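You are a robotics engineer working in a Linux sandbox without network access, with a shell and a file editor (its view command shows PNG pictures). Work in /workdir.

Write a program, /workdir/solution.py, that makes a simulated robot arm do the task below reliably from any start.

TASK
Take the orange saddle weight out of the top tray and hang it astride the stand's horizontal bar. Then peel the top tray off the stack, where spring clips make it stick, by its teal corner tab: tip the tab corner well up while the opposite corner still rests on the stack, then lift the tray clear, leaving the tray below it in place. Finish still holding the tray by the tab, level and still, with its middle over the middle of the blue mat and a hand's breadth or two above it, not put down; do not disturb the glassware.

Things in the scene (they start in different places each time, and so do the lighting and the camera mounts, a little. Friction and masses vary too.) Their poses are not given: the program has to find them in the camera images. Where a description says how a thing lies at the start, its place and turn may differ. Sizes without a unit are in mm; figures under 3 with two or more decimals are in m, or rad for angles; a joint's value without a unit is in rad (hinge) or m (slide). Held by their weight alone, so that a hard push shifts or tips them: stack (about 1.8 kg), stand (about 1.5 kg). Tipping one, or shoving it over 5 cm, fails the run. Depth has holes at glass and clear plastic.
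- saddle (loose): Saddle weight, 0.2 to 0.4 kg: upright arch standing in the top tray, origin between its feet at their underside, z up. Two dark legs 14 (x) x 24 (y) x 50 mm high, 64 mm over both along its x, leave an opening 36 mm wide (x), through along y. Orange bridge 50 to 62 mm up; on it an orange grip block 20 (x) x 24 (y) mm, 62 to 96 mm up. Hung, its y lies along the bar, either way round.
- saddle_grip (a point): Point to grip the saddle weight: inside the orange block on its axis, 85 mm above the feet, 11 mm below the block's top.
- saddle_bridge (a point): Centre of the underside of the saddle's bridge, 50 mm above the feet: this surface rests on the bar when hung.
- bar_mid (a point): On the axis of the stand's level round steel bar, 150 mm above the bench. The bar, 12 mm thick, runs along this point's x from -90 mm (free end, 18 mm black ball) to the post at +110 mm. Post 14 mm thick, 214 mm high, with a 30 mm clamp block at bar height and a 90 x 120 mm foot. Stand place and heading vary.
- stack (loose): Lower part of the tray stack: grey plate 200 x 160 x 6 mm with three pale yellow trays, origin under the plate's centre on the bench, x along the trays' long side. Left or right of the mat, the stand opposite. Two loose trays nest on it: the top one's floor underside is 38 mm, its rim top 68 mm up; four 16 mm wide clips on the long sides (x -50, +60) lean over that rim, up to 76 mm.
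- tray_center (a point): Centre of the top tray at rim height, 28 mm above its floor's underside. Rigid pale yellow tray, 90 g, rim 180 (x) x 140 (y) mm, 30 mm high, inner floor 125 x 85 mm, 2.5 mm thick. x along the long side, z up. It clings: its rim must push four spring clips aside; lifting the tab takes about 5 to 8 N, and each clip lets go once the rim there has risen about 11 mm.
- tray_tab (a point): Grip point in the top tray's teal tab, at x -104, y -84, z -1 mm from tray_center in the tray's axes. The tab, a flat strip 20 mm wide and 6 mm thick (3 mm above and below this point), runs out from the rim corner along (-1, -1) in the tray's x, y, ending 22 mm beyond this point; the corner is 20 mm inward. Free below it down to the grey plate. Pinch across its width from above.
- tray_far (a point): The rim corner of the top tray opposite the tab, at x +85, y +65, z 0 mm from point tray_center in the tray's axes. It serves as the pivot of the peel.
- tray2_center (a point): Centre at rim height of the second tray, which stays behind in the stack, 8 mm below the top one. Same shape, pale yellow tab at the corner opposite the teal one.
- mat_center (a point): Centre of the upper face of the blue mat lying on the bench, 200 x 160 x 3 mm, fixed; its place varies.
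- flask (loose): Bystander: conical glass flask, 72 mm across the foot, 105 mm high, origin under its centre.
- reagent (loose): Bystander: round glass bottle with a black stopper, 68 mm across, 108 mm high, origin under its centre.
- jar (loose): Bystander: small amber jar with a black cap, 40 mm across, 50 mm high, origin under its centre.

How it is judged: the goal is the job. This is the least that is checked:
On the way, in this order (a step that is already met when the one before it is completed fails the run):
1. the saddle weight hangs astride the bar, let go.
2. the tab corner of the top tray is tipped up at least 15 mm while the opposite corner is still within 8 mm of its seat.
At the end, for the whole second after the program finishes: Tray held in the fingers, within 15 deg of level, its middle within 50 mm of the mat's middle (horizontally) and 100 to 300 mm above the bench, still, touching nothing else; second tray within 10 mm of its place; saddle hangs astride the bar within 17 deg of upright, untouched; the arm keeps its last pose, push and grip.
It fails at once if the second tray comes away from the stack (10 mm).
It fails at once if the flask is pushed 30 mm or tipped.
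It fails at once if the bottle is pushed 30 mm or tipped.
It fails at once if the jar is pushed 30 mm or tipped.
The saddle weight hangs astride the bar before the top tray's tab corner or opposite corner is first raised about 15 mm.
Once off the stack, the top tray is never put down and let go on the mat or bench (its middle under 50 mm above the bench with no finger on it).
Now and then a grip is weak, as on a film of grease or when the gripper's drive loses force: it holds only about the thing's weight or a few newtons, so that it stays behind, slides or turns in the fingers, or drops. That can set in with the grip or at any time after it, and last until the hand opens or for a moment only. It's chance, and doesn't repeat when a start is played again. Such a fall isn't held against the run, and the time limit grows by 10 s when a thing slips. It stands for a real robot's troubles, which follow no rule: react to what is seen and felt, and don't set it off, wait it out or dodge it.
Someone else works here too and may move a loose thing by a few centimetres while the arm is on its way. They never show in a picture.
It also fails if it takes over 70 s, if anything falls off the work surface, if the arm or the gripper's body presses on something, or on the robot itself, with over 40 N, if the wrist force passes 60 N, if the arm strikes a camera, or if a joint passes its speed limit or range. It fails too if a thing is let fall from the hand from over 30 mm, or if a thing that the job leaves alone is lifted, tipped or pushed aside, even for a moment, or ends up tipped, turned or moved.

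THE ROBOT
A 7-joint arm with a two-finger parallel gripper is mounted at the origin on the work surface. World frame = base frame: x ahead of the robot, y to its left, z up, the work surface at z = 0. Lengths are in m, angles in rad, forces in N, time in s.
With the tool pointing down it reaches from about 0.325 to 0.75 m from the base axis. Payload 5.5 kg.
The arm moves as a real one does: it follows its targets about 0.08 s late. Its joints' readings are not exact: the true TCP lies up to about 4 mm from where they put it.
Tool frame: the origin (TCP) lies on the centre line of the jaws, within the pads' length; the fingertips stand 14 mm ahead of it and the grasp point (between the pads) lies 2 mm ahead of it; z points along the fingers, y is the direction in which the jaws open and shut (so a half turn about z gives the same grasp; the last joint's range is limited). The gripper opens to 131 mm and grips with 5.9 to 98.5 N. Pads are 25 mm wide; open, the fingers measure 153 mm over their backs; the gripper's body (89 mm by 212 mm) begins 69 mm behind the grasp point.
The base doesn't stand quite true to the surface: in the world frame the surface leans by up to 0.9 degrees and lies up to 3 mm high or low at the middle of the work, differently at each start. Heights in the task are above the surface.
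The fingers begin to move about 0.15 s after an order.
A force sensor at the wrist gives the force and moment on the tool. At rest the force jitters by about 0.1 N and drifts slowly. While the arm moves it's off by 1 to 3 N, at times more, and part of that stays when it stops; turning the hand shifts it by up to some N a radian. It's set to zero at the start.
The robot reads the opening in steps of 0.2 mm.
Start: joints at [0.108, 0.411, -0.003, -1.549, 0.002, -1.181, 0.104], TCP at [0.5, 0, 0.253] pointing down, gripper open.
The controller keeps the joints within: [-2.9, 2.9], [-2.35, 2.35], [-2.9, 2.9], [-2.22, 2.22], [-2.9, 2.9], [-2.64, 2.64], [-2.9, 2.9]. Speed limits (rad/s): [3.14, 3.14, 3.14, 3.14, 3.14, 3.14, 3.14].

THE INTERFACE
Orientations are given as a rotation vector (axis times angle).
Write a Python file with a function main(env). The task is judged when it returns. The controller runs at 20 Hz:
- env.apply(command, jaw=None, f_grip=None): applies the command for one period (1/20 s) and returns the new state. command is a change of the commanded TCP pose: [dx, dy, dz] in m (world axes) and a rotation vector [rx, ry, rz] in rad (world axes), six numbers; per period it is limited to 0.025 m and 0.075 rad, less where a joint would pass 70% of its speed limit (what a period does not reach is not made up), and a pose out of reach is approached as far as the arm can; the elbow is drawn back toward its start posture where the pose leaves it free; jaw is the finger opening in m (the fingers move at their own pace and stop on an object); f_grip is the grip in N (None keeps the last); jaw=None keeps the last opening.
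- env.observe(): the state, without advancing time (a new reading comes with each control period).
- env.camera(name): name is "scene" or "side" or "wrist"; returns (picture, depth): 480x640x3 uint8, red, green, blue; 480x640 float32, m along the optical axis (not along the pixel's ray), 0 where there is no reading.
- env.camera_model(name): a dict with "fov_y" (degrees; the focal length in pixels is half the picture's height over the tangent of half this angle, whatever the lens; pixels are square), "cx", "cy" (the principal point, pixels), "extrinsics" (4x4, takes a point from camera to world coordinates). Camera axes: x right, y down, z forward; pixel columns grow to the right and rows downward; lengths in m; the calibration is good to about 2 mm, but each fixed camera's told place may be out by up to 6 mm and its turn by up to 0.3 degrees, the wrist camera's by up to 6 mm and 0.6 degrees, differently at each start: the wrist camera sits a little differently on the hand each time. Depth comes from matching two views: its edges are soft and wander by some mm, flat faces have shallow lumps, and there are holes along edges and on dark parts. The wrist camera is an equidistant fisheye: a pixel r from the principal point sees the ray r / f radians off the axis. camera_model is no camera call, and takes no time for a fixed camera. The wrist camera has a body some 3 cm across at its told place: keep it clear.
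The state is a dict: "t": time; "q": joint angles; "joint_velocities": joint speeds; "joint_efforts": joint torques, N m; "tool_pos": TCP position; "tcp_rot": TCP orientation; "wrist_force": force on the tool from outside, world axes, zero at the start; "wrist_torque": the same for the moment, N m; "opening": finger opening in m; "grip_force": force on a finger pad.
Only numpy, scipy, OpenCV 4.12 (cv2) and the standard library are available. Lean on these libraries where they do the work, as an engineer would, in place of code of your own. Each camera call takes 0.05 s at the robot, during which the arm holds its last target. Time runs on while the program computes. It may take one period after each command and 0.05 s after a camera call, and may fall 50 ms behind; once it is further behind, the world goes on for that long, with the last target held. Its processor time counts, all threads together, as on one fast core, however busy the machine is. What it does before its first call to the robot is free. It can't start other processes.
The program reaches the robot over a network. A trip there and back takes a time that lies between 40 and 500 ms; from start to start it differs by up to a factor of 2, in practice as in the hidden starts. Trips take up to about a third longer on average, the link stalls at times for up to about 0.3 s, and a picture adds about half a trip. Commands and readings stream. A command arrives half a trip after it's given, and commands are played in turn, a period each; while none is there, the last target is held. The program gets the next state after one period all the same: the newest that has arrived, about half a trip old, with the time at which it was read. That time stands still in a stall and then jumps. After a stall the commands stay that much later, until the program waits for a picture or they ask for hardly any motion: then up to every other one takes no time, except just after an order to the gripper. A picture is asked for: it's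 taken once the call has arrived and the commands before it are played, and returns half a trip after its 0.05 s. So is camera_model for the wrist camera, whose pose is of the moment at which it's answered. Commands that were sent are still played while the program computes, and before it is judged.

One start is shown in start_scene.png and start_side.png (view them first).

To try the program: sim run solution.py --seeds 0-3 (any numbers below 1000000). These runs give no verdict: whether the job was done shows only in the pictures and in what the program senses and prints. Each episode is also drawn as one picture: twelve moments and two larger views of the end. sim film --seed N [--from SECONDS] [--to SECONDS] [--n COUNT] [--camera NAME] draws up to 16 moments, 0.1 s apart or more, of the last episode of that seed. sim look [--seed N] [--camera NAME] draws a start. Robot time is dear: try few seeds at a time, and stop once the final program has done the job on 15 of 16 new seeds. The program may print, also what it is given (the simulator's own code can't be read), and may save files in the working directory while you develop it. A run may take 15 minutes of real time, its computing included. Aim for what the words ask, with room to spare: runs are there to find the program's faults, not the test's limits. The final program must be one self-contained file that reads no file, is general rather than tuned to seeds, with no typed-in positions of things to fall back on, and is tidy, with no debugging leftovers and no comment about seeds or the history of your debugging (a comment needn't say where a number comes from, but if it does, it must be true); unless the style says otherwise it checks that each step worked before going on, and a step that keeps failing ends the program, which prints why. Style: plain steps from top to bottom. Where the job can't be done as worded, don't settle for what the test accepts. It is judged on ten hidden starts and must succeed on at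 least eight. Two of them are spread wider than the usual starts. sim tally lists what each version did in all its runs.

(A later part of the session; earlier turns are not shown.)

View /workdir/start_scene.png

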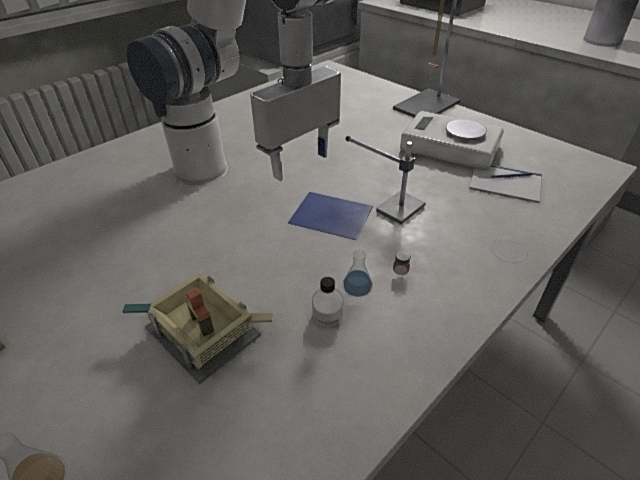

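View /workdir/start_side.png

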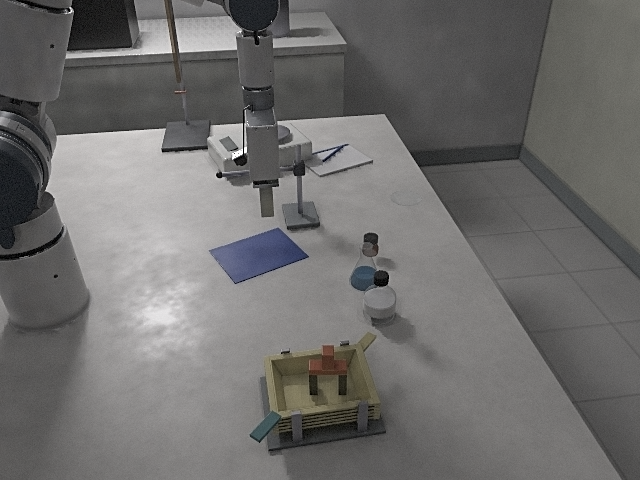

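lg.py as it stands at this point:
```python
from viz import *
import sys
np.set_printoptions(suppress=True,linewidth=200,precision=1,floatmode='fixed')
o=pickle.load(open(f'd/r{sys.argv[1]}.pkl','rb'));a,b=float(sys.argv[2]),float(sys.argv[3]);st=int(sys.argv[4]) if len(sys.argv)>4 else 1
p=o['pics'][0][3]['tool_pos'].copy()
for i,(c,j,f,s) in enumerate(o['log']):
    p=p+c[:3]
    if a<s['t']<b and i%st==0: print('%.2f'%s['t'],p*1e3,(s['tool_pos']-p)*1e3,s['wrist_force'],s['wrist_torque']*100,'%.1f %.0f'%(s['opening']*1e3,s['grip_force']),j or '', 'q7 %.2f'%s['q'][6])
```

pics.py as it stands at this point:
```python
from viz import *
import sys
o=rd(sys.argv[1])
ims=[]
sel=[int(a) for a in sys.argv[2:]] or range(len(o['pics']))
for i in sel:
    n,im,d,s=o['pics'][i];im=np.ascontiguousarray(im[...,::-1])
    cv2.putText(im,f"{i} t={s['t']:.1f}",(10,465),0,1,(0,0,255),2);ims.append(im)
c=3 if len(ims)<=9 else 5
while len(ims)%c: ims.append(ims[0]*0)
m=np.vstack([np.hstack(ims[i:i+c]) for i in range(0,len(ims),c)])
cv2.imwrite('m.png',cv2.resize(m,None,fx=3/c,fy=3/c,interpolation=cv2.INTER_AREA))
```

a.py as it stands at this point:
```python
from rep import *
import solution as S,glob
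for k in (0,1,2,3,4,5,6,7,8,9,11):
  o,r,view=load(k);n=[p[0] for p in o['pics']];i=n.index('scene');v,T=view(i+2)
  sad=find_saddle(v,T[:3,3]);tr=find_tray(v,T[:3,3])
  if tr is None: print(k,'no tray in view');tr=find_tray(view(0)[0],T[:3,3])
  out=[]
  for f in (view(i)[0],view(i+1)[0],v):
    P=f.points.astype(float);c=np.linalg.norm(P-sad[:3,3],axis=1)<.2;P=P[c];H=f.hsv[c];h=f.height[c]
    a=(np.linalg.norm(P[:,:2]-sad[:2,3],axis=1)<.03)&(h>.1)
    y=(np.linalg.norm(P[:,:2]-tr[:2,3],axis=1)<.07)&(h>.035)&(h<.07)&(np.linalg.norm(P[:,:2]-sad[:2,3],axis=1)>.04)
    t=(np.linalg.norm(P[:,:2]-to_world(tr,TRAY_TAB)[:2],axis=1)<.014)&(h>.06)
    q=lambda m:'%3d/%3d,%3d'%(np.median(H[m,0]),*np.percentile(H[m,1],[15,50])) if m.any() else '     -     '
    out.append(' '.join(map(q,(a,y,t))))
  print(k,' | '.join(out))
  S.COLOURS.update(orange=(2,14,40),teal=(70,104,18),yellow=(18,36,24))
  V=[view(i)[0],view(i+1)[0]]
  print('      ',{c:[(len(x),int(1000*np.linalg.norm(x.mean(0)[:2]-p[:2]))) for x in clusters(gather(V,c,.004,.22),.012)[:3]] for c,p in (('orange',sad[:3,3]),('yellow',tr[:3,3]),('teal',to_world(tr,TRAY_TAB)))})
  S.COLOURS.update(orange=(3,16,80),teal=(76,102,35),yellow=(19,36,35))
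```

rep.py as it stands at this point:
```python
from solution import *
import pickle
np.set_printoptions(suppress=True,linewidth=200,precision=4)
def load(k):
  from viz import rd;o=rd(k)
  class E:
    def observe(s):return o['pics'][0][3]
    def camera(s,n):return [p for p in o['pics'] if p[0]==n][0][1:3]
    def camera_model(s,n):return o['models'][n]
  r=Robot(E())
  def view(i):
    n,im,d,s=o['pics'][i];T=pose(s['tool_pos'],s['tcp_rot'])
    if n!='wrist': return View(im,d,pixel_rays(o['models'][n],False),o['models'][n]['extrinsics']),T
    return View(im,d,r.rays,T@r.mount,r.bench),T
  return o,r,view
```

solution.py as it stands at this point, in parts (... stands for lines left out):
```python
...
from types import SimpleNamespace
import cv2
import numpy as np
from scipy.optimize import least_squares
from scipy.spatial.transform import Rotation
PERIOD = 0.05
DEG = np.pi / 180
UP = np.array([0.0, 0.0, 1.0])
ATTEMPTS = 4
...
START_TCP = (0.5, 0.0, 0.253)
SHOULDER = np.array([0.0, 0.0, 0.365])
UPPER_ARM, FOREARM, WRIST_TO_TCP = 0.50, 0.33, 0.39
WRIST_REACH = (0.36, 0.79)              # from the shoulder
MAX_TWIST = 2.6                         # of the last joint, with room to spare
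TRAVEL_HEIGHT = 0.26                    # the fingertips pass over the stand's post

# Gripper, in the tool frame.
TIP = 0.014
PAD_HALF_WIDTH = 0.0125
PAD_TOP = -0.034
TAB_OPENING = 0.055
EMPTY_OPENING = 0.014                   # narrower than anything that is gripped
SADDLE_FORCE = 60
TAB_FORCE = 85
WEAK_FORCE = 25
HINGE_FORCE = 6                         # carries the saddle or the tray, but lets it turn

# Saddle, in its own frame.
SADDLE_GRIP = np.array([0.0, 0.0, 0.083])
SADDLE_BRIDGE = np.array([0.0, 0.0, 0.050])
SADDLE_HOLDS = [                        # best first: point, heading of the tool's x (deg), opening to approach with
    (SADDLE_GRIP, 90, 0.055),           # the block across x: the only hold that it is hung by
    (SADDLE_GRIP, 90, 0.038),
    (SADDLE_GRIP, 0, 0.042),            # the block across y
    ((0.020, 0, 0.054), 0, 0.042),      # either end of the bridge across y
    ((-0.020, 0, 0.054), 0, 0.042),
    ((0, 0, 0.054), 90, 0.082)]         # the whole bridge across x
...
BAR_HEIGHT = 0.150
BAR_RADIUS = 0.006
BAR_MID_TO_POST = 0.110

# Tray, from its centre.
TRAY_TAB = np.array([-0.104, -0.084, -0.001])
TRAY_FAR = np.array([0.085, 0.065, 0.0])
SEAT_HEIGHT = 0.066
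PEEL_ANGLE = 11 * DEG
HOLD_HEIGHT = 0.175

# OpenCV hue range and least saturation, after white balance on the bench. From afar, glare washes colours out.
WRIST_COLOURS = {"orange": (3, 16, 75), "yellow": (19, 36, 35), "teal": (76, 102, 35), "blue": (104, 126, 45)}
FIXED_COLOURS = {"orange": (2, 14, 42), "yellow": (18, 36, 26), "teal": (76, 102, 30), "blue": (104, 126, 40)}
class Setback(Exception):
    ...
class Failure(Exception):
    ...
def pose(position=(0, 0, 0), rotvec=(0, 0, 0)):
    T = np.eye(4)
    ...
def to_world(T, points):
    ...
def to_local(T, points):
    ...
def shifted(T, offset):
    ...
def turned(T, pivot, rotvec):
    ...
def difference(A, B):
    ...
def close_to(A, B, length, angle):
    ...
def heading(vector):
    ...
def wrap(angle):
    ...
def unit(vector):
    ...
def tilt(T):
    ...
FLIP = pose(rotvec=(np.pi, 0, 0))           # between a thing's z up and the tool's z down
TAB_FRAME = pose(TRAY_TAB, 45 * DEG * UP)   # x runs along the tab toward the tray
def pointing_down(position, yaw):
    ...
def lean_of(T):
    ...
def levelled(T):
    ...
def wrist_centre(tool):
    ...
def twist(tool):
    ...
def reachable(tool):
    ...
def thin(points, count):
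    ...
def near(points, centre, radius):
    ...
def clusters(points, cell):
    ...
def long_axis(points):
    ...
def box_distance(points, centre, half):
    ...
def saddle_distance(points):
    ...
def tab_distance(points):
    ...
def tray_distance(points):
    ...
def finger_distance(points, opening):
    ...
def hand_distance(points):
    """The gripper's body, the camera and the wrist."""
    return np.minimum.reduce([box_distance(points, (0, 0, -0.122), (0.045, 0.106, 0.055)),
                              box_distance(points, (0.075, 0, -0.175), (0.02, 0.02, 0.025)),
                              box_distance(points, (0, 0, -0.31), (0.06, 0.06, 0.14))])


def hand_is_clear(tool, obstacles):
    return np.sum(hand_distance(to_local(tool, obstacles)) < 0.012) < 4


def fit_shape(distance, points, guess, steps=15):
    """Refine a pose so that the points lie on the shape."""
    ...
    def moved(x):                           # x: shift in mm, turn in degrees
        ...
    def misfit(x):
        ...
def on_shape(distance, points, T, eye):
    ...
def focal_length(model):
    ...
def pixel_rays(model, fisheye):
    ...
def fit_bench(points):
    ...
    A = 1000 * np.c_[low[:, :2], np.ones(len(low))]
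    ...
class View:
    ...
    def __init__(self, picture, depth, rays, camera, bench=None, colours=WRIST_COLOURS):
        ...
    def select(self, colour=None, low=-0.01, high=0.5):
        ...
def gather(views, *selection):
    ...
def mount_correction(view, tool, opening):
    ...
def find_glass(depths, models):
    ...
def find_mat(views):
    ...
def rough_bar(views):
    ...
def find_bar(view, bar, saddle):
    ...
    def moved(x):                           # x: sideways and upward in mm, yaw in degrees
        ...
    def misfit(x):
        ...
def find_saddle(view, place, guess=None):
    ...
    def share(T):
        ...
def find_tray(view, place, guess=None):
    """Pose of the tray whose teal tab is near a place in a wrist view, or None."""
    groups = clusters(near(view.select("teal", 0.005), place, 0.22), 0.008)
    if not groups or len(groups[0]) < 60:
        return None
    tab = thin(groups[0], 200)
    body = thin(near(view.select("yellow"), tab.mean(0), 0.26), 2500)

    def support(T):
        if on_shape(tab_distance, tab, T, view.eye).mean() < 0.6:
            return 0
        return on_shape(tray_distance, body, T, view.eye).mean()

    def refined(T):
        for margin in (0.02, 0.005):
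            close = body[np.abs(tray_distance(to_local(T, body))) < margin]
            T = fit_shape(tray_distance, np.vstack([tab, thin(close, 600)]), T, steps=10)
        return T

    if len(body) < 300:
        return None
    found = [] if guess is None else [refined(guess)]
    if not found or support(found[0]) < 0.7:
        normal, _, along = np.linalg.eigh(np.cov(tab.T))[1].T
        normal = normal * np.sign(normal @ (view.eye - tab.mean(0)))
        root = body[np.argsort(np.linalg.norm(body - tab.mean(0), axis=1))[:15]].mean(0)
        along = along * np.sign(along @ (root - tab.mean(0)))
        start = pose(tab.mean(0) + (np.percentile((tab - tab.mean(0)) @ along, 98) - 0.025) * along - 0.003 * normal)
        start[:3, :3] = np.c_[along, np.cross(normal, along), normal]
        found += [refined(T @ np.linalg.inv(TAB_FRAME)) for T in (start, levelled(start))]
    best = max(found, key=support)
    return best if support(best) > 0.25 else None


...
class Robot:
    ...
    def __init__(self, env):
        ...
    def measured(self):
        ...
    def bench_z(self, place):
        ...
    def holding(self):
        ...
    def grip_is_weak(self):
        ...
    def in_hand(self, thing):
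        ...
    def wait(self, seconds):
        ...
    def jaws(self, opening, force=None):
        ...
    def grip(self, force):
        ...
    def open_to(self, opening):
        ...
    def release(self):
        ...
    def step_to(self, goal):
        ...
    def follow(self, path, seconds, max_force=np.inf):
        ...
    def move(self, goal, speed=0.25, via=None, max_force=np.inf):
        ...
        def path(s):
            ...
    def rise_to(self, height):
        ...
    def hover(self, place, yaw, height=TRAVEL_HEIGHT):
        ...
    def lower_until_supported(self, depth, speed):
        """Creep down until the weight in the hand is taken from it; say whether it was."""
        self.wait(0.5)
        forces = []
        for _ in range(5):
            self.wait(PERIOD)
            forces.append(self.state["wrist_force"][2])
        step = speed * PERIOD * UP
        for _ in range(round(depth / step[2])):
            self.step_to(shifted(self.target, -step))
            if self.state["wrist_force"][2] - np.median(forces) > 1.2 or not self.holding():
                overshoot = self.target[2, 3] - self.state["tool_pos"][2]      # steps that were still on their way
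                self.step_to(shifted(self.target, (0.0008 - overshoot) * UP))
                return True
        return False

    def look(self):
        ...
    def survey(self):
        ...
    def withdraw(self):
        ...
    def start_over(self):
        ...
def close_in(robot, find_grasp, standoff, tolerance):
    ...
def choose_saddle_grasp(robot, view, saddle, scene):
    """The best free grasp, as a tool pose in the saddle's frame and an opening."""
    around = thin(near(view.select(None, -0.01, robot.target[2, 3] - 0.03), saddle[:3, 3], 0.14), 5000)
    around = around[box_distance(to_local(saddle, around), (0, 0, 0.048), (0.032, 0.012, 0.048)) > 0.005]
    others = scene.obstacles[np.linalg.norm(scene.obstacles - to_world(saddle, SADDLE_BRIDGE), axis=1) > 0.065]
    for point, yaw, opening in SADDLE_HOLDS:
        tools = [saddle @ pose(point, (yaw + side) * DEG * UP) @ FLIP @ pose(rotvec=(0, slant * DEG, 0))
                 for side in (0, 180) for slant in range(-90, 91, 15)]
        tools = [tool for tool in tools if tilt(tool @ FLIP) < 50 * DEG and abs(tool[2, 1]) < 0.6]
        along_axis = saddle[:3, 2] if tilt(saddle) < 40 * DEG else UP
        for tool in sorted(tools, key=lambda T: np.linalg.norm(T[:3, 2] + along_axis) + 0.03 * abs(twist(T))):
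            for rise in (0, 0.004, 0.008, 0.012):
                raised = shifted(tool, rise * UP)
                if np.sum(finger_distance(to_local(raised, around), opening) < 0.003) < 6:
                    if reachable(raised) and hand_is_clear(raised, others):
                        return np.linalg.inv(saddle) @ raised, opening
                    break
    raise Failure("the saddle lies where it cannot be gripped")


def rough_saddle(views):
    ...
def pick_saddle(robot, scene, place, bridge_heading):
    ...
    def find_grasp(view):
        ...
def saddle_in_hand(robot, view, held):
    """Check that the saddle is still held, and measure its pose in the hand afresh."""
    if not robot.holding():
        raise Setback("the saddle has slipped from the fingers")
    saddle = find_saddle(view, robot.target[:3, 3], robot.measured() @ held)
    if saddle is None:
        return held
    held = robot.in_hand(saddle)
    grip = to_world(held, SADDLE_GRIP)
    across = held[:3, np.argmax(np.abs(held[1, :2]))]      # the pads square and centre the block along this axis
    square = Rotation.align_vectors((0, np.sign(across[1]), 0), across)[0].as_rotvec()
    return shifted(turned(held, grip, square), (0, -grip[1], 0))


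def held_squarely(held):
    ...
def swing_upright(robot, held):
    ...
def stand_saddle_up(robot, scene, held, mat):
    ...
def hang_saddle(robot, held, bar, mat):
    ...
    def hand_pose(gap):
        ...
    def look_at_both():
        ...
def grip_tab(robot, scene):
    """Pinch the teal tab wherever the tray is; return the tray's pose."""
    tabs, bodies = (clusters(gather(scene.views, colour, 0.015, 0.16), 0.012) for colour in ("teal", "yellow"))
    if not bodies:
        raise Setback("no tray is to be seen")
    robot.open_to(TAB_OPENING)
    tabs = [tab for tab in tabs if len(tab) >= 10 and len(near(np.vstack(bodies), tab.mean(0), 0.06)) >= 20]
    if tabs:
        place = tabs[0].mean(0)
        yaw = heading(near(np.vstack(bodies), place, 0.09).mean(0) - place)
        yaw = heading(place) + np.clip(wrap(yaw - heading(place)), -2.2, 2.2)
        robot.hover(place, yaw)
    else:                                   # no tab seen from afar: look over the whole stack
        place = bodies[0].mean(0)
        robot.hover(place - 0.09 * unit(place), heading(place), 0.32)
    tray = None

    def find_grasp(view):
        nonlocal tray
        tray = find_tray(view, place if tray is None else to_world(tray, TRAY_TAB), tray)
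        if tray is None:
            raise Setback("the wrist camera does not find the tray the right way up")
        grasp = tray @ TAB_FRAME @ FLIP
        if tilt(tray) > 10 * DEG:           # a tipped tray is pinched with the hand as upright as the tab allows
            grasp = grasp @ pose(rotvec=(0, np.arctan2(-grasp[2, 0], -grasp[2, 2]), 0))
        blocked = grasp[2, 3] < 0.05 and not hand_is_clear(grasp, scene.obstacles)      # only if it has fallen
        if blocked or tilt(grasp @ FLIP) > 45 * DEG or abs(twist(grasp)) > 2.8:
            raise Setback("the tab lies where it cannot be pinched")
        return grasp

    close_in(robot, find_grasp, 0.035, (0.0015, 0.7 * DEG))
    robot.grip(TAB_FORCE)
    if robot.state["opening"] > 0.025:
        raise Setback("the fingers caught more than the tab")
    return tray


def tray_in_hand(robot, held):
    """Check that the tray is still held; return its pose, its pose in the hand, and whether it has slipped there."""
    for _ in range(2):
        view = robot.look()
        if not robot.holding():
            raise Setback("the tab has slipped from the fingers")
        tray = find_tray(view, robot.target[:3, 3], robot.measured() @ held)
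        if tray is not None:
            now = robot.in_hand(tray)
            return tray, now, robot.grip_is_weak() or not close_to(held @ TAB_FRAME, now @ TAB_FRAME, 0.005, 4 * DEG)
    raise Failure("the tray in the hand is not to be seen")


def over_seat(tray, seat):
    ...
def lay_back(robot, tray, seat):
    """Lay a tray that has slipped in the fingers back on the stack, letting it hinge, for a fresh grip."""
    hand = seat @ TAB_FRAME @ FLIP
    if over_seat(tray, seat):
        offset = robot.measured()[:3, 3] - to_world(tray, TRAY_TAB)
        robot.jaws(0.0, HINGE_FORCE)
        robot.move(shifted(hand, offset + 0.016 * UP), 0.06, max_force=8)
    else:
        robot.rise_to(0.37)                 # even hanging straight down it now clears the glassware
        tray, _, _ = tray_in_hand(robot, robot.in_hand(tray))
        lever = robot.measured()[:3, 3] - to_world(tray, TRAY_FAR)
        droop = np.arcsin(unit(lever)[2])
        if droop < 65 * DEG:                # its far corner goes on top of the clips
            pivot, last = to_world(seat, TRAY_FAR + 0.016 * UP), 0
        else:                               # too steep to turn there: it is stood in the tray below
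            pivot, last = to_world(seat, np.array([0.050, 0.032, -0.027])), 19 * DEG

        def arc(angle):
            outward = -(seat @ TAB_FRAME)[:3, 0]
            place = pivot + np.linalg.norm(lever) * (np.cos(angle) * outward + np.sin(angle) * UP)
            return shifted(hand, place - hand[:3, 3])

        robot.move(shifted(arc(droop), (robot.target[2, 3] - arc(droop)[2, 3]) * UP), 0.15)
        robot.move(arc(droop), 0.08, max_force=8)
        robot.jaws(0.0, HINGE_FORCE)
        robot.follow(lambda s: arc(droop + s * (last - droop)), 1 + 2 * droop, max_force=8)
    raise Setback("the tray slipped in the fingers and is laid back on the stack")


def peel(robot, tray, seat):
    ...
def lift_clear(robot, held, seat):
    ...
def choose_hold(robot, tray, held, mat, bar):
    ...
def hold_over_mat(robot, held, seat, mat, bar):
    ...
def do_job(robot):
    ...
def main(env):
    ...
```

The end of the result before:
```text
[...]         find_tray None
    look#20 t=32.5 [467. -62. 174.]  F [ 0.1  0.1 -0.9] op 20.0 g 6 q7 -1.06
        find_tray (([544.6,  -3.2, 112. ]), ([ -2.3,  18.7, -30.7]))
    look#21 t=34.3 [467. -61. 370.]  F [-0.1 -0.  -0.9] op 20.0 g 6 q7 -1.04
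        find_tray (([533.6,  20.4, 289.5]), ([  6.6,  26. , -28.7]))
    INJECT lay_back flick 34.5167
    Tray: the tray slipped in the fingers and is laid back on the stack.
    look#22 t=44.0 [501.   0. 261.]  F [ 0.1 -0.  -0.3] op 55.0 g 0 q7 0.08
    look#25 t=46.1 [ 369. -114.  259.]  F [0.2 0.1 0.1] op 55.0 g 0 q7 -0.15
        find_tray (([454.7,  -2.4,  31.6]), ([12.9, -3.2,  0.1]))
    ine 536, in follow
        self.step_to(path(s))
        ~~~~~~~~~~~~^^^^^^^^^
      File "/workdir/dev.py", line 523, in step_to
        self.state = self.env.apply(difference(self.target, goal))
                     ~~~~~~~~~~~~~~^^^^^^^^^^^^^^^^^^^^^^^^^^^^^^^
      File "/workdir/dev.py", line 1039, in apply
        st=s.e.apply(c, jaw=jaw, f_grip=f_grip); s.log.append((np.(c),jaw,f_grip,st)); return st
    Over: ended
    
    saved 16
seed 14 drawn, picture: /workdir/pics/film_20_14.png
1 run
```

```bash
cd /workdir; python3 lg.py 14 32.4 34.4 1 | cut -c1-90; python3 lg.py 16 47.6 49 1 | cut -c1-100; python3 pics.py 16 19 20 21 23 24 25; cp m.png m0.png;python3 pics.py 13 11 12 16; python3 -c "
import cv2,numpy as np;cv2.imwrite('m.png',np.vstack([cv2.imread('m0.png'),cv2.imread('m.png')]))"
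```

View /workdir/m.png

View /workdir/pics/film_20_14.png

```text
32.43 [604.3 240.0 197.5] [ 0.4 -0.9  4.0] [-0.1 -0.2 -3.2] [ -9.0 -49.5   0.3] 19.8 60  q
32.48 [604.3 240.0 197.3] [ 0.4 -1.0  4.1] [-0.1 -0.2 -3.3] [ -9.2 -50.0  -0.2] 19.8 60  q
32.53 [604.3 240.0 197.2] [ 0.4 -1.0  4.3] [-0.2 -0.1 -3.4] [-10.7 -46.2   1.1] 19.8 60  q
32.58 [604.3 240.0 197.0] [ 0.5 -1.0  4.5] [-0.1 -0.0 -3.5] [-10.5 -49.7   0.6] 19.8 60  q
32.58 [604.3 240.0 196.8] [ 0.6 -1.0  4.7] [-0.1  0.1 -3.4] [ -9.6 -49.6   1.2] 19.8 60  q
32.58 [604.3 240.0 196.6] [ 0.6 -1.0  4.8] [-0.1  0.1 -3.4] [ -9.6 -49.6   1.2] 19.8 60  q
32.58 [604.3 240.0 196.5] [ 0.6 -1.0  5.0] [-0.1  0.1 -3.4] [ -9.6 -49.6   1.2] 19.8 60  q
32.78 [604.3 240.0 196.3] [ 0.8 -0.9  4.4] [-0.2 -0.1 -3.4] [ -9.2 -49.5   0.6] 19.8 60  q
32.83 [604.3 240.0 196.1] [ 0.8 -0.8  4.6] [-0.0 -0.2 -3.3] [-10.0 -49.8   0.6] 19.8 60  q
32.88 [604.3 240.0 195.9] [ 0.9 -0.8  4.8] [-0.2 -0.2 -3.4] [-10.1 -48.7   1.5] 19.8 60  q
32.93 [604.3 240.0 195.8] [ 1.0 -0.7  4.9] [-0.2 -0.1 -3.2] [-10.2 -49.8   1.3] 19.8 60  q
32.98 [604.3 240.0 195.6] [ 1.1 -0.7  5.0] [-0.3  0.1 -3.4] [ -5.4 -49.3  -0.2] 19.8 60  q
33.03 [604.3 240.0 195.4] [ 1.2 -0.9  5.1] [-0.1 -0.1 -3.1] [-11.3 -50.4   0.3] 19.8 60  q
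33.08 [604.3 240.0 195.2] [ 1.1 -1.1  5.2] [-0.3 -0.4 -3.2] [-11.4 -48.7   0.2] 19.8 60  q
33.13 [604.3 240.0 195.1] [ 0.9 -1.2  5.1] [-0.2 -0.3 -3.4] [-11.6 -48.2   0.9] 19.8 60  q
33.17 [604.3 240.0 194.9] [ 1.0 -1.1  5.1] [ 0.1 -0.3 -3.4] [-12.2 -50.8   0.6] 19.8 60  q
33.23 [604.3 240.0 194.7] [ 0.8 -0.9  4.8] [-0.3 -0.1 -3.5] [ -9.0 -48.1   0.5] 19.8 60  q
33.27 [604.3 240.0 194.5] [ 0.6 -0.8  4.7] [-0.2 -0.0 -3.4] [ -9.0 -49.7   1.0] 19.8 60  q
33.33 [604.3 240.0 194.4] [ 0.6 -0.6  4.6] [-0.2  0.0 -3.6] [ -8.8 -48.3   1.8] 19.8 60  q
33.38 [604.3 240.0 194.2] [ 0.6 -0.7  4.7] [-0.2 -0.2 -3.4] [-10.0 -49.8   0.5] 19.8 60  q
33.43 [604.3 240.0 194.0] [ 0.7 -0.8  4.7] [-0.1 -0.1 -3.3] [-11.0 -49.3  -0.2] 19.8 60  q
33.48 [604.3 240.0 193.8] [ 0.7 -0.8  4.8] [-0.2 -0.0 -3.5] [-10.8 -49.7   0.8] 19.8 60  q
33.53 [604.3 240.0 193.7] [ 0.7 -0.9  4.8] [-0.1 -0.2 -3.3] [-10.7 -48.2   1.4] 19.8 60  q
33.58 [604.3 240.0 193.5] [ 0.7 -0.9  4.8] [-0.1 -0.2 -3.5] [ -9.4 -48.3   1.0] 19.8 60  q
33.62 [604.3 240.0 193.3] [ 0.7 -0.9  4.8] [-0.3  0.1 -1.9] [ -5.2 -37.0   1.3] 19.8 60  q
33.68 [604.3 240.0 193.1] [ 0.7 -0.9  5.1] [-0.5  0.1 -1.2] [ -4.2 -29.3   0.9] 19.8 60  q
33.73 [604.3 240.0 194.9] [ 0.7 -0.9  3.2] [-0.7  0.2  0.2] [ -0.1 -15.3  -0.5] 19.8 60  q
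33.78 [604.3 240.0 194.9] [ 0.7 -0.9  3.2] [-0.9  0.3  1.6] [ 4.6 -0.3 -0.2] 19.8 60  q7 0
33.83 [604.3 240.0 194.9] [ 0.7 -0.9  3.2] [-1.2  0.1  3.2] [ 1.3 13.9 -0.2] 19.8 60  q7 0
33.88 [604.3 240.0 194.9] [ 0.7 -0.8  3.2] [-1.3 -0.2  4.6] [-3.4 27.9  1.4] 19.8 60  q7 0
33.93 [604.3 240.0 194.9] [ 0.7 -0.8  3.1] [-1.9  0.1  6.7] [ 4.1 52.0  0.9] 19.8 60  q7 0
33.98 [604.3 240.0 194.9] [ 0.7 -0.9  3.0] [-2.3  0.4  8.1] [10.6 68.9 -0.2] 19.8 60  q7 0
34.03 [604.3 240.0 194.9] [ 0.6 -0.9  3.0] [-2.4  0.1  8.0] [ 5.5 69.4  1.2] 19.8 60  q7 0
34.08 [604.3 240.0 194.9] [ 0.6 -0.9  3.0] [-2.3  0.1  8.0] [ 5.5 66.5  1.5] 19.8 60  q7 0
34.37 [604.3 240.0 194.9] [ 0.6 -0.8  3.0] [-2.1 -0.2  7.8] [-5.5 65.3  2.6] 19.8 60 0.055
47.64 [ 370.5 -107.0  235.9] [ 1.9 -2.0 21.0] [-0.1 -0.7  1.6] [-5.2  9.1  0.3] 55.0 0  q7 -1.21
47.69 [ 370.5 -107.0  227.9] [ 2.3 -1.4 24.6] [0.3 0.0 0.8] [ 0.4  3.6 -0.3] 55.0 0  q7 -1.21
47.73 [ 370.5 -107.0  218.9] [ 2.0 -1.2 28.4] [-0.3 -0.3  0.2] [0.6 9.1 0.6] 55.0 0  q7 -1.21
47.79 [ 370.5 -107.0  209.2] [ 1.6 -1.2 29.8] [-0.2 -0.4  0.4] [-1.9  9.1 -0.6] 55.0 0  q7 -1.22
47.84 [ 370.5 -107.0  198.8] [ 1.7 -1.2 32.3] [-0.0 -0.4  0.8] [-2.2  8.1  0.9] 55.0 0  q7 -1.22
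47.89 [ 370.5 -107.0  187.8] [ 1.7 -1.1 34.4] [-0.2  0.1  0.4] [-2.3  7.6 -0.0] 55.0 0  q7 -1.22
47.93 [ 370.5 -107.0  176.5] [ 1.9 -1.1 37.8] [-0.1 -0.3  0.6] [-1.2  8.6 -0.4] 55.0 0  q7 -1.23
47.98 [ 370.5 -107.0  164.9] [ 2.0 -1.0 39.2] [ 0.4 -0.1  0.7] [-0.6  7.6  0.5] 55.0 0  q7 -1.23
48.02 [ 370.5 -107.0  153.3] [ 2.0 -0.9 41.9] [ 0.4 -0.7  0.2] [-3.0  9.4 -1.2] 55.0 0  q7 -1.24
48.08 [ 370.5 -107.0  141.7] [ 2.2 -0.5 40.3] [-0.1 -0.5 -0.3] [-1.7  8.4 -0.0] 55.0 0  q7 -1.24
48.13 [ 370.5 -107.0  130.3] [ 2.3 -0.1 40.1] [ 0.3 -0.5  0.2] [ 0.1  6.8 -0.0] 55.0 0  q7 -1.25
48.17 [ 370.5 -107.0  119.4] [ 2.4  0.0 41.4] [-0.2  0.1  0.3] [0.1 8.0 0.6] 55.0 0  q7 -1.25
48.23 [ 370.5 -107.0  109.0] [ 2.1 -0.2 38.2] [0.1 0.1 0.4] [1.4 5.7 0.2] 55.0 0  q7 -1.26
48.29 [ 370.5 -107.0   99.2] [ 1.6 -1.1 34.7] [ 0.3  0.3 -0.3] [-1.1  8.8  0.2] 55.0 0  q7 -1.27
48.33 [ 370.5 -107.0   90.3] [ 1.2 -1.8 34.5] [ 0.9 -0.2 -0.4] [-4.1 10.2 -1.1] 55.0 0  q7 -1.27
48.38 [ 370.5 -107.0   82.3] [ 1.1 -2.0 31.8] [-0.1 -0.1 -0.4] [-4.5  9.5 -1.4] 55.0 0  q7 -1.28
48.43 [ 370.5 -107.0   75.3] [ 1.1 -1.8 28.6] [ 0.1 -0.1 -0.7] [ 0.0  7.1 -1.4] 55.0 0  q7 -1.29
48.48 [ 370.5 -107.0   69.5] [ 1.2 -1.7 25.1] [-0.1 -0.2 -0.3] [-1.5  8.4  0.8] 55.0 0  q7 -1.29
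48.53 [ 370.5 -107.0   64.9] [ 1.2 -1.7 21.3] [ 0.7 -0.4 -0.1] [-0.7  7.3  0.1] 55.0 0  q7 -1.30
48.58 [ 370.5 -107.0   61.6] [ 1.1 -1.7 17.2] [-0.1 -0.1 -0.4] [-0.3  8.4 -0.4] 55.0 0  q7 -1.30
48.63 [ 370.5 -107.0   59.5] [ 1.1 -1.7 12.9] [-0.7  1.2  7.7] [  3.4 -17.5   0.6] 55.0 5  q7 -1.31
```

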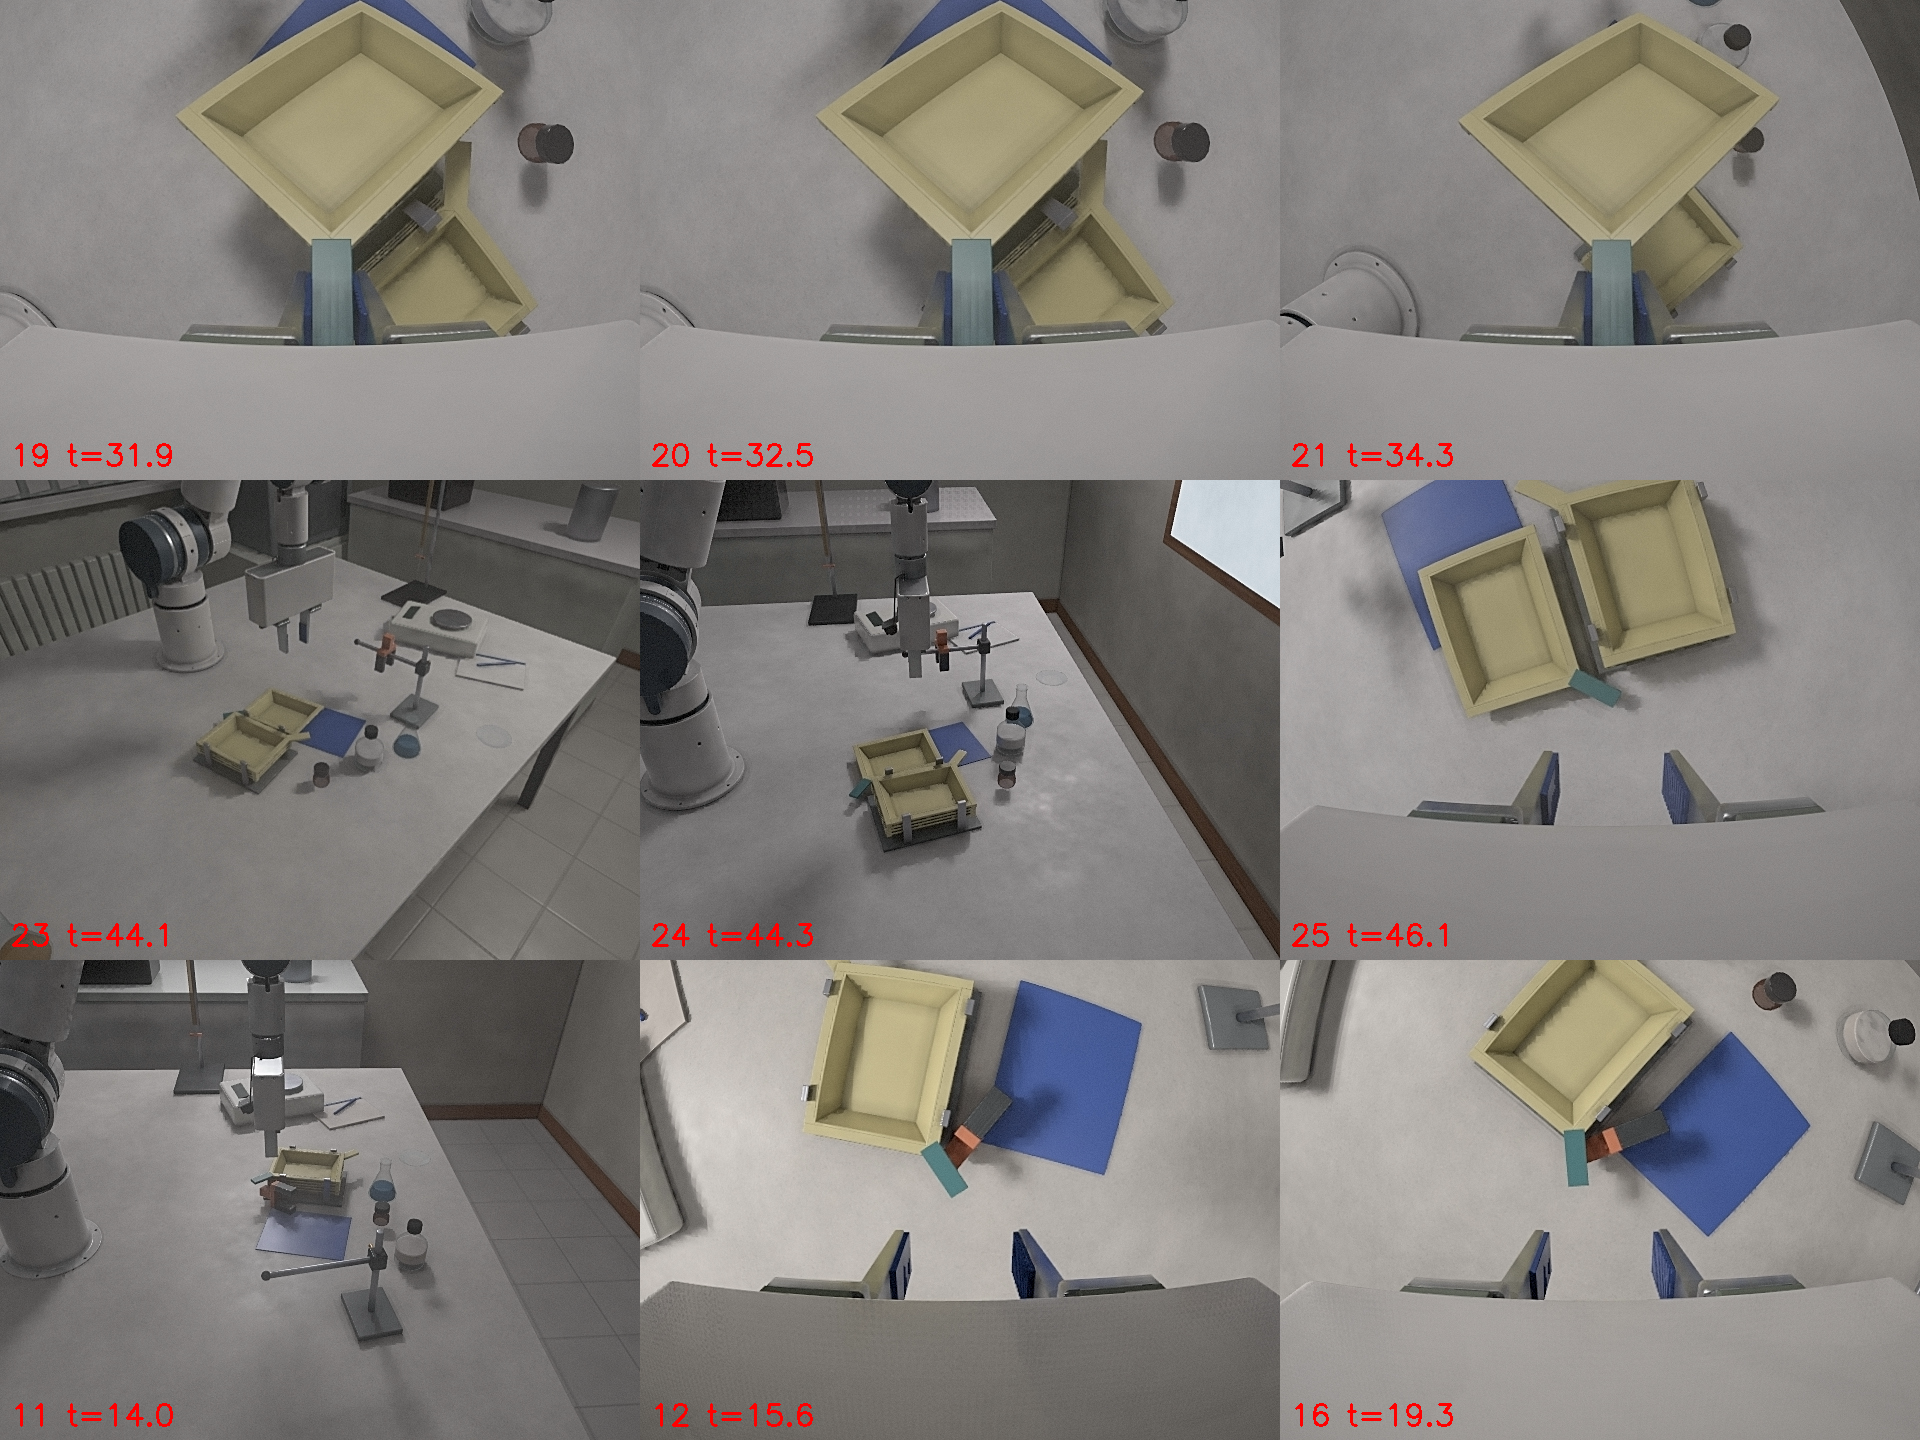

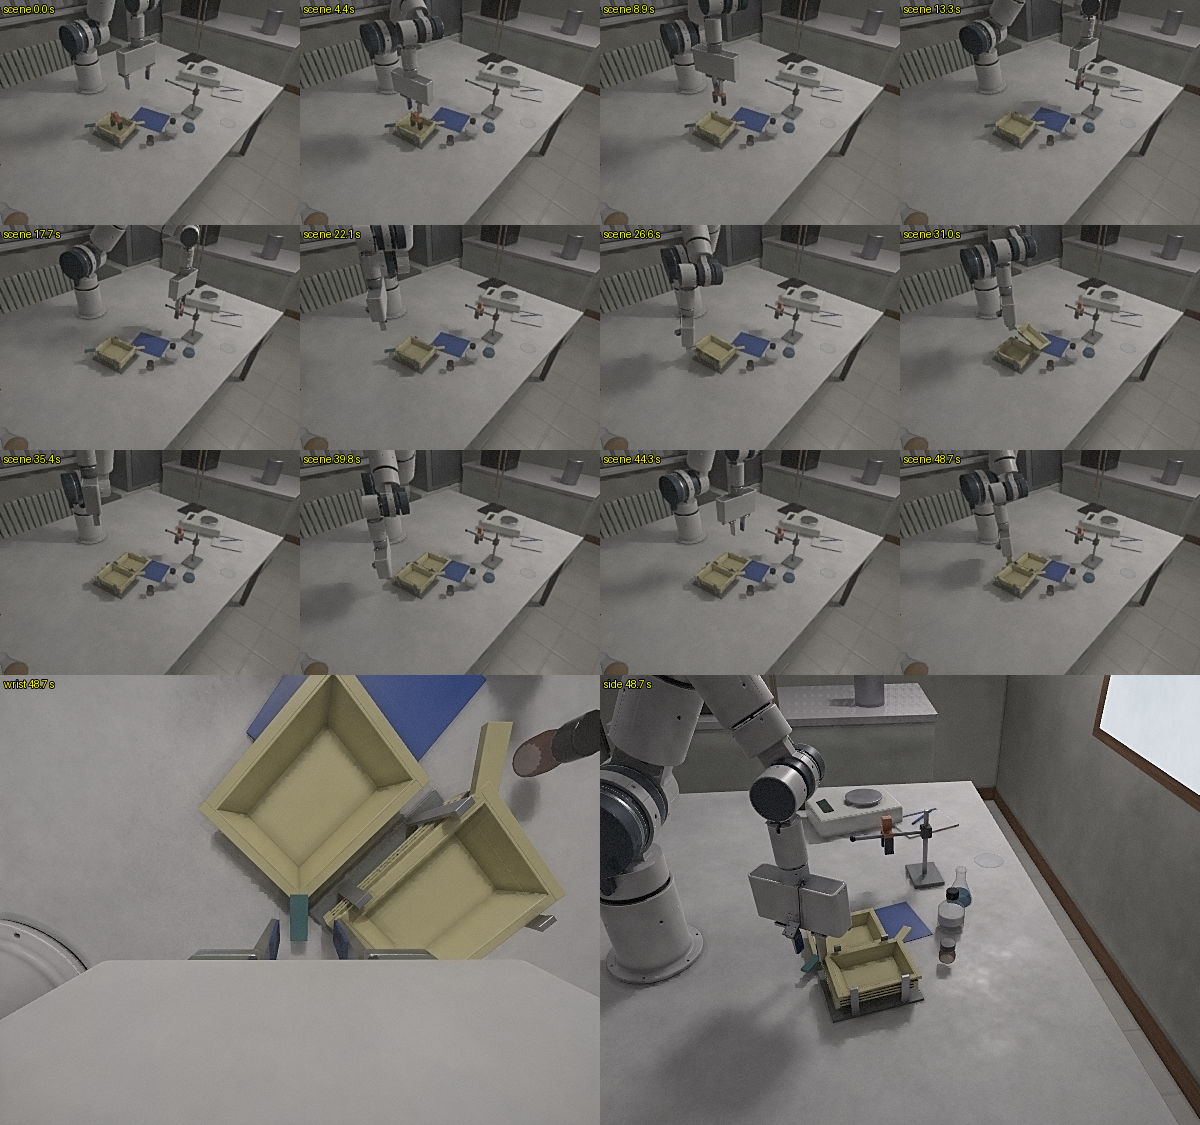

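```bash
cd /workdir; python3 - <<'E'
s=open('solution.py').read()
def rep(a,b):
    global s
    assert s.count(a)==1,a
    s=s.replace(a,b)
rep('''                overshoot = self.target[2, 3] - self.state["tool_pos"][2]      # steps that were still on their way
                self.step_to(shifted(self.target, (0.0008 - overshoot) * UP))
''','''                touched = self.state["tool_pos"][2]      # the arm leans on until it is told a little higher
                self.step_to(shifted(self.target, (touched + 0.002 - self.target[2, 3]) * UP))
''')
rep("TAB_OPENING = 0.055\n","")
rep('''SEAT_HEIGHT =''','''TAB_HOLDS = [(0, 0.055), (0, 0.032), (-0.012, 0.032)]      # best first: place along the tab, opening to approach with
SEAT_HEIGHT =''')
rep("    robot.open_to(TAB_OPENING)\n","")
rep('''        if blocked or tilt(grasp @ FLIP) > 45 * DEG or abs(twist(grasp)) > 2.8:
            raise Setback("the tab lies where it cannot be pinched")
        return grasp
''','''        if not blocked and tilt(grasp @ FLIP) < 45 * DEG and abs(twist(grasp)) < 2.8:
            around = thin(near(view.select(None, -0.01, robot.target[2, 3] - 0.02), grasp[:3, 3], 0.08), 4000)
            around = around[np.abs(tray_distance(to_local(tray, around))) > 0.004]
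            for along, opening in TAB_HOLDS:
                hold = shifted(grasp, along * (tray @ TAB_FRAME)[:3, 0])
                if fingers_are_clear(hold, opening, around):
                    if opening != robot.approach_opening:
                        robot.open_to(opening)
                    return hold
        raise Failure("the tab lies where it cannot be pinched")
''')
rep("                if np.sum(finger_distance(to_local(raised, around), opening) < 0.003) < 6:\n","                if fingers_are_clear(raised, opening, around):\n")
rep('''def hand_is_clear(''','''def fingers_are_clear(tool, opening, obstacles):
    return np.sum(finger_distance(to_local(tool, obstacles), opening) < 0.003) < 6


def hand_is_clear(''')
rep('''        for margin in (0.02, 0.005):
''','''        for margin in (0.025, 0.012, 0.005):
''')
rep('''    if not found or support(found[0]) < 0.7:
        normal,''','''    if found and support(found[0]) < 0.7:           # it may have drooped about the jaws' axis
        hinge = guess @ TAB_FRAME
        drooped = [turned(guess, hinge[:3, 3], angle * DEG * hinge[:3, 1]) for angle in range(-20, 100, 5)]
        found.append(refined(max(drooped, key=lambda T: np.sum(np.abs(tray_distance(to_local(T, body))) < 0.008))))
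    if not found or max(map(support, found)) < 0.7:
        normal,''')
rep('''        robot.move(arc(droop), 0.08, max_force=8)
''','''        if not robot.holding():
            raise Setback("the tab has slipped from the fingers")
        robot.move(arc(droop), 0.08, max_force=8)
''')
open('solution.py','w').write(s)
E
sed -i "s/o\['models'\]\[n\]\['extrinsics'\]),T/o['models'][n]['extrinsics'],colours=FIXED_COLOURS),T/" rep.py
cat > a.py <<'E'
from rep import *
import time
def sh(n,T,t): print(n,None if T is None else ((1000*T[:3,3]).round(1), Rotation.from_matrix(T[:3,:3]).as_euler('ZYX',True).round(1)),round(time.process_time()-t,3))
for k,ii in ((16,(18,19,20,21)),(7,(17,18,19,20))):
  o,r,view=load(k)
  for i in ii:
    v,T=view(i);g=T@FLIP@np.linalg.inv(TAB_FRAME);t=time.process_time();tr=find_tray(v,T[:3,3],g);sh(i,tr,t)
    print('    in hand',difference(np.eye(4),np.linalg.inv(T@FLIP)@tr@TAB_FRAME)*[1e3,1e3,1e3,57,57,57]); t=time.process_time();sh('    noguess',find_tray(v,T[:3,3]),t)
for k,ii in ((16,(13,14,15,25)),(15,(13,14,15,20,21,22)),(7,(24,25,26)),(6,(29,30,31)),(1,(13,14,15)),(2,(12,13,14)),(3,(11,12,13)),(4,(13,14,15))):
  o,r,view=load(k)
  for i in ii:
    v,T=view(i);tray=find_tray(v,T[:3,3]);grasp=tray@TAB_FRAME@FLIP
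    around = thin(near(v.select(None, -0.01, T[2, 3] - 0.02), grasp[:3, 3], 0.08), 4000)
    around = around[np.abs(tray_distance(to_local(tray, around))) > 0.004]
    print(k,i,[int(np.sum(finger_distance(to_local(shifted(grasp, a * (tray @ TAB_FRAME)[:3, 0]), around), op) < 0.003)) for a,op in TAB_HOLDS],end=' | ')
  print()
E
OMP_NUM_THREADS=1 python3 a.py
```

```text
18 (array([ 502. , -165.1,  174.9]), array([13.3,  0. , -0.1])) 0.025
    in hand [ 0.5833 -0.2754  0.4751  0.0767  0.4088 -0.0367]
    noguess (array([ 502. , -165.1,  174.9]), array([13.3,  0. , -0.1])) 0.044
19 (array([535.1,  24.9,  98.3]), array([  7.7,  24.3, -26.2])) 0.05
    in hand [-1.1263  0.4012  1.1146  0.3411 35.4649  0.0266]
    noguess (array([535. ,  25.1,  98.3]), array([  7.9,  24.4, -26.1])) 0.043
20 (array([535.6,  22.9,  99.6]), array([  7.9,  24.3, -26.3])) 0.053
    in hand [-1.2177 -0.0886  1.1029  0.4738 35.3928  0.2959]
    noguess (array([535.8,  22.8,  99.6]), array([  7.8,  24.3, -26.3])) 0.045
21 (array([533.3,  20. , 289.7]), array([  6.3,  26. , -28.8])) 0.051
    in hand [-1.0438  0.8171  1.2478  0.404  38.3001 -0.2265]
    noguess (array([533.3,  20. , 289.8]), array([  6.5,  26.1, -28.7])) 0.05
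17 (array([ 609.1, -192.4,  177.3]), array([10.1, -0.3, -0.4])) 0.022
    in hand [ 0.9196 -0.4786  0.704   0.0631  0.3903 -0.0476]
    noguess (array([ 609.1, -192.4,  177.3]), array([10.1, -0.3, -0.4])) 0.039
18 (array([461. , 125.6,  82.8]), array([  1.2,  28.9, -31.1])) 0.052
    in hand [ 6.537   0.7839 -2.5263  1.9518 41.5618 -0.4375]
    noguess (array([461. , 125.6,  82.8]), array([  1.2,  28.9, -31.1])) 0.044
19 (array([448. , 103.6, 106.8]), array([ -6.6,  36. , -47.1])) 0.086
    in hand [ 6.1179  0.2401 -3.1663  0.3756 56.6903 -0.3303]
    noguess (array([448. , 103.6, 106.8]), array([ -6.6,  36. , -47.1])) 0.045
20 (array([446.3, 103.4, 258.5]), array([ -6.5,  36.6, -47.3])) 0.085
    in hand [ 6.0979  0.3668 -3.1147  0.4465 56.677  -0.3402]
    noguess (array([446.3, 103.4, 258.5]), array([ -6.5,  36.6, -47.3])) 0.041
16 13 [0, 0, 0] | 16 14 [0, 0, 0] | 16 15 [0, 0, 0] | 16 25 [31, 0, 0] | 
15 13 [0, 0, 0] | 15 14 [0, 0, 0] | 15 15 [0, 0, 0] | 15 20 [0, 0, 0] | 15 21 [0, 0, 0] | 15 22 [0, 0, 0] | 
7 24 [0, 0, 0] | 7 25 [0, 0, 0] | 7 26 [0, 0, 0] | 
6 29 [0, 0, 0] | 6 30 [0, 0, 0] | 6 31 [0, 0, 0] | 
1 13 [0, 0, 0] | 1 14 [0, 0, 0] | 1 15 [0, 0, 0] | 
2 12 [0, 0, 0] | 2 13 [0, 0, 0] | 2 14 [0, 0, 0] | 
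3 11 [0, 0, 0] | 3 12 [0, 0, 0] | 3 13 [0, 0, 0] | 
4 13 [0, 0, 0] | 4 14 [0, 0, 0] | 4 15 [0, 0, 0] |
```

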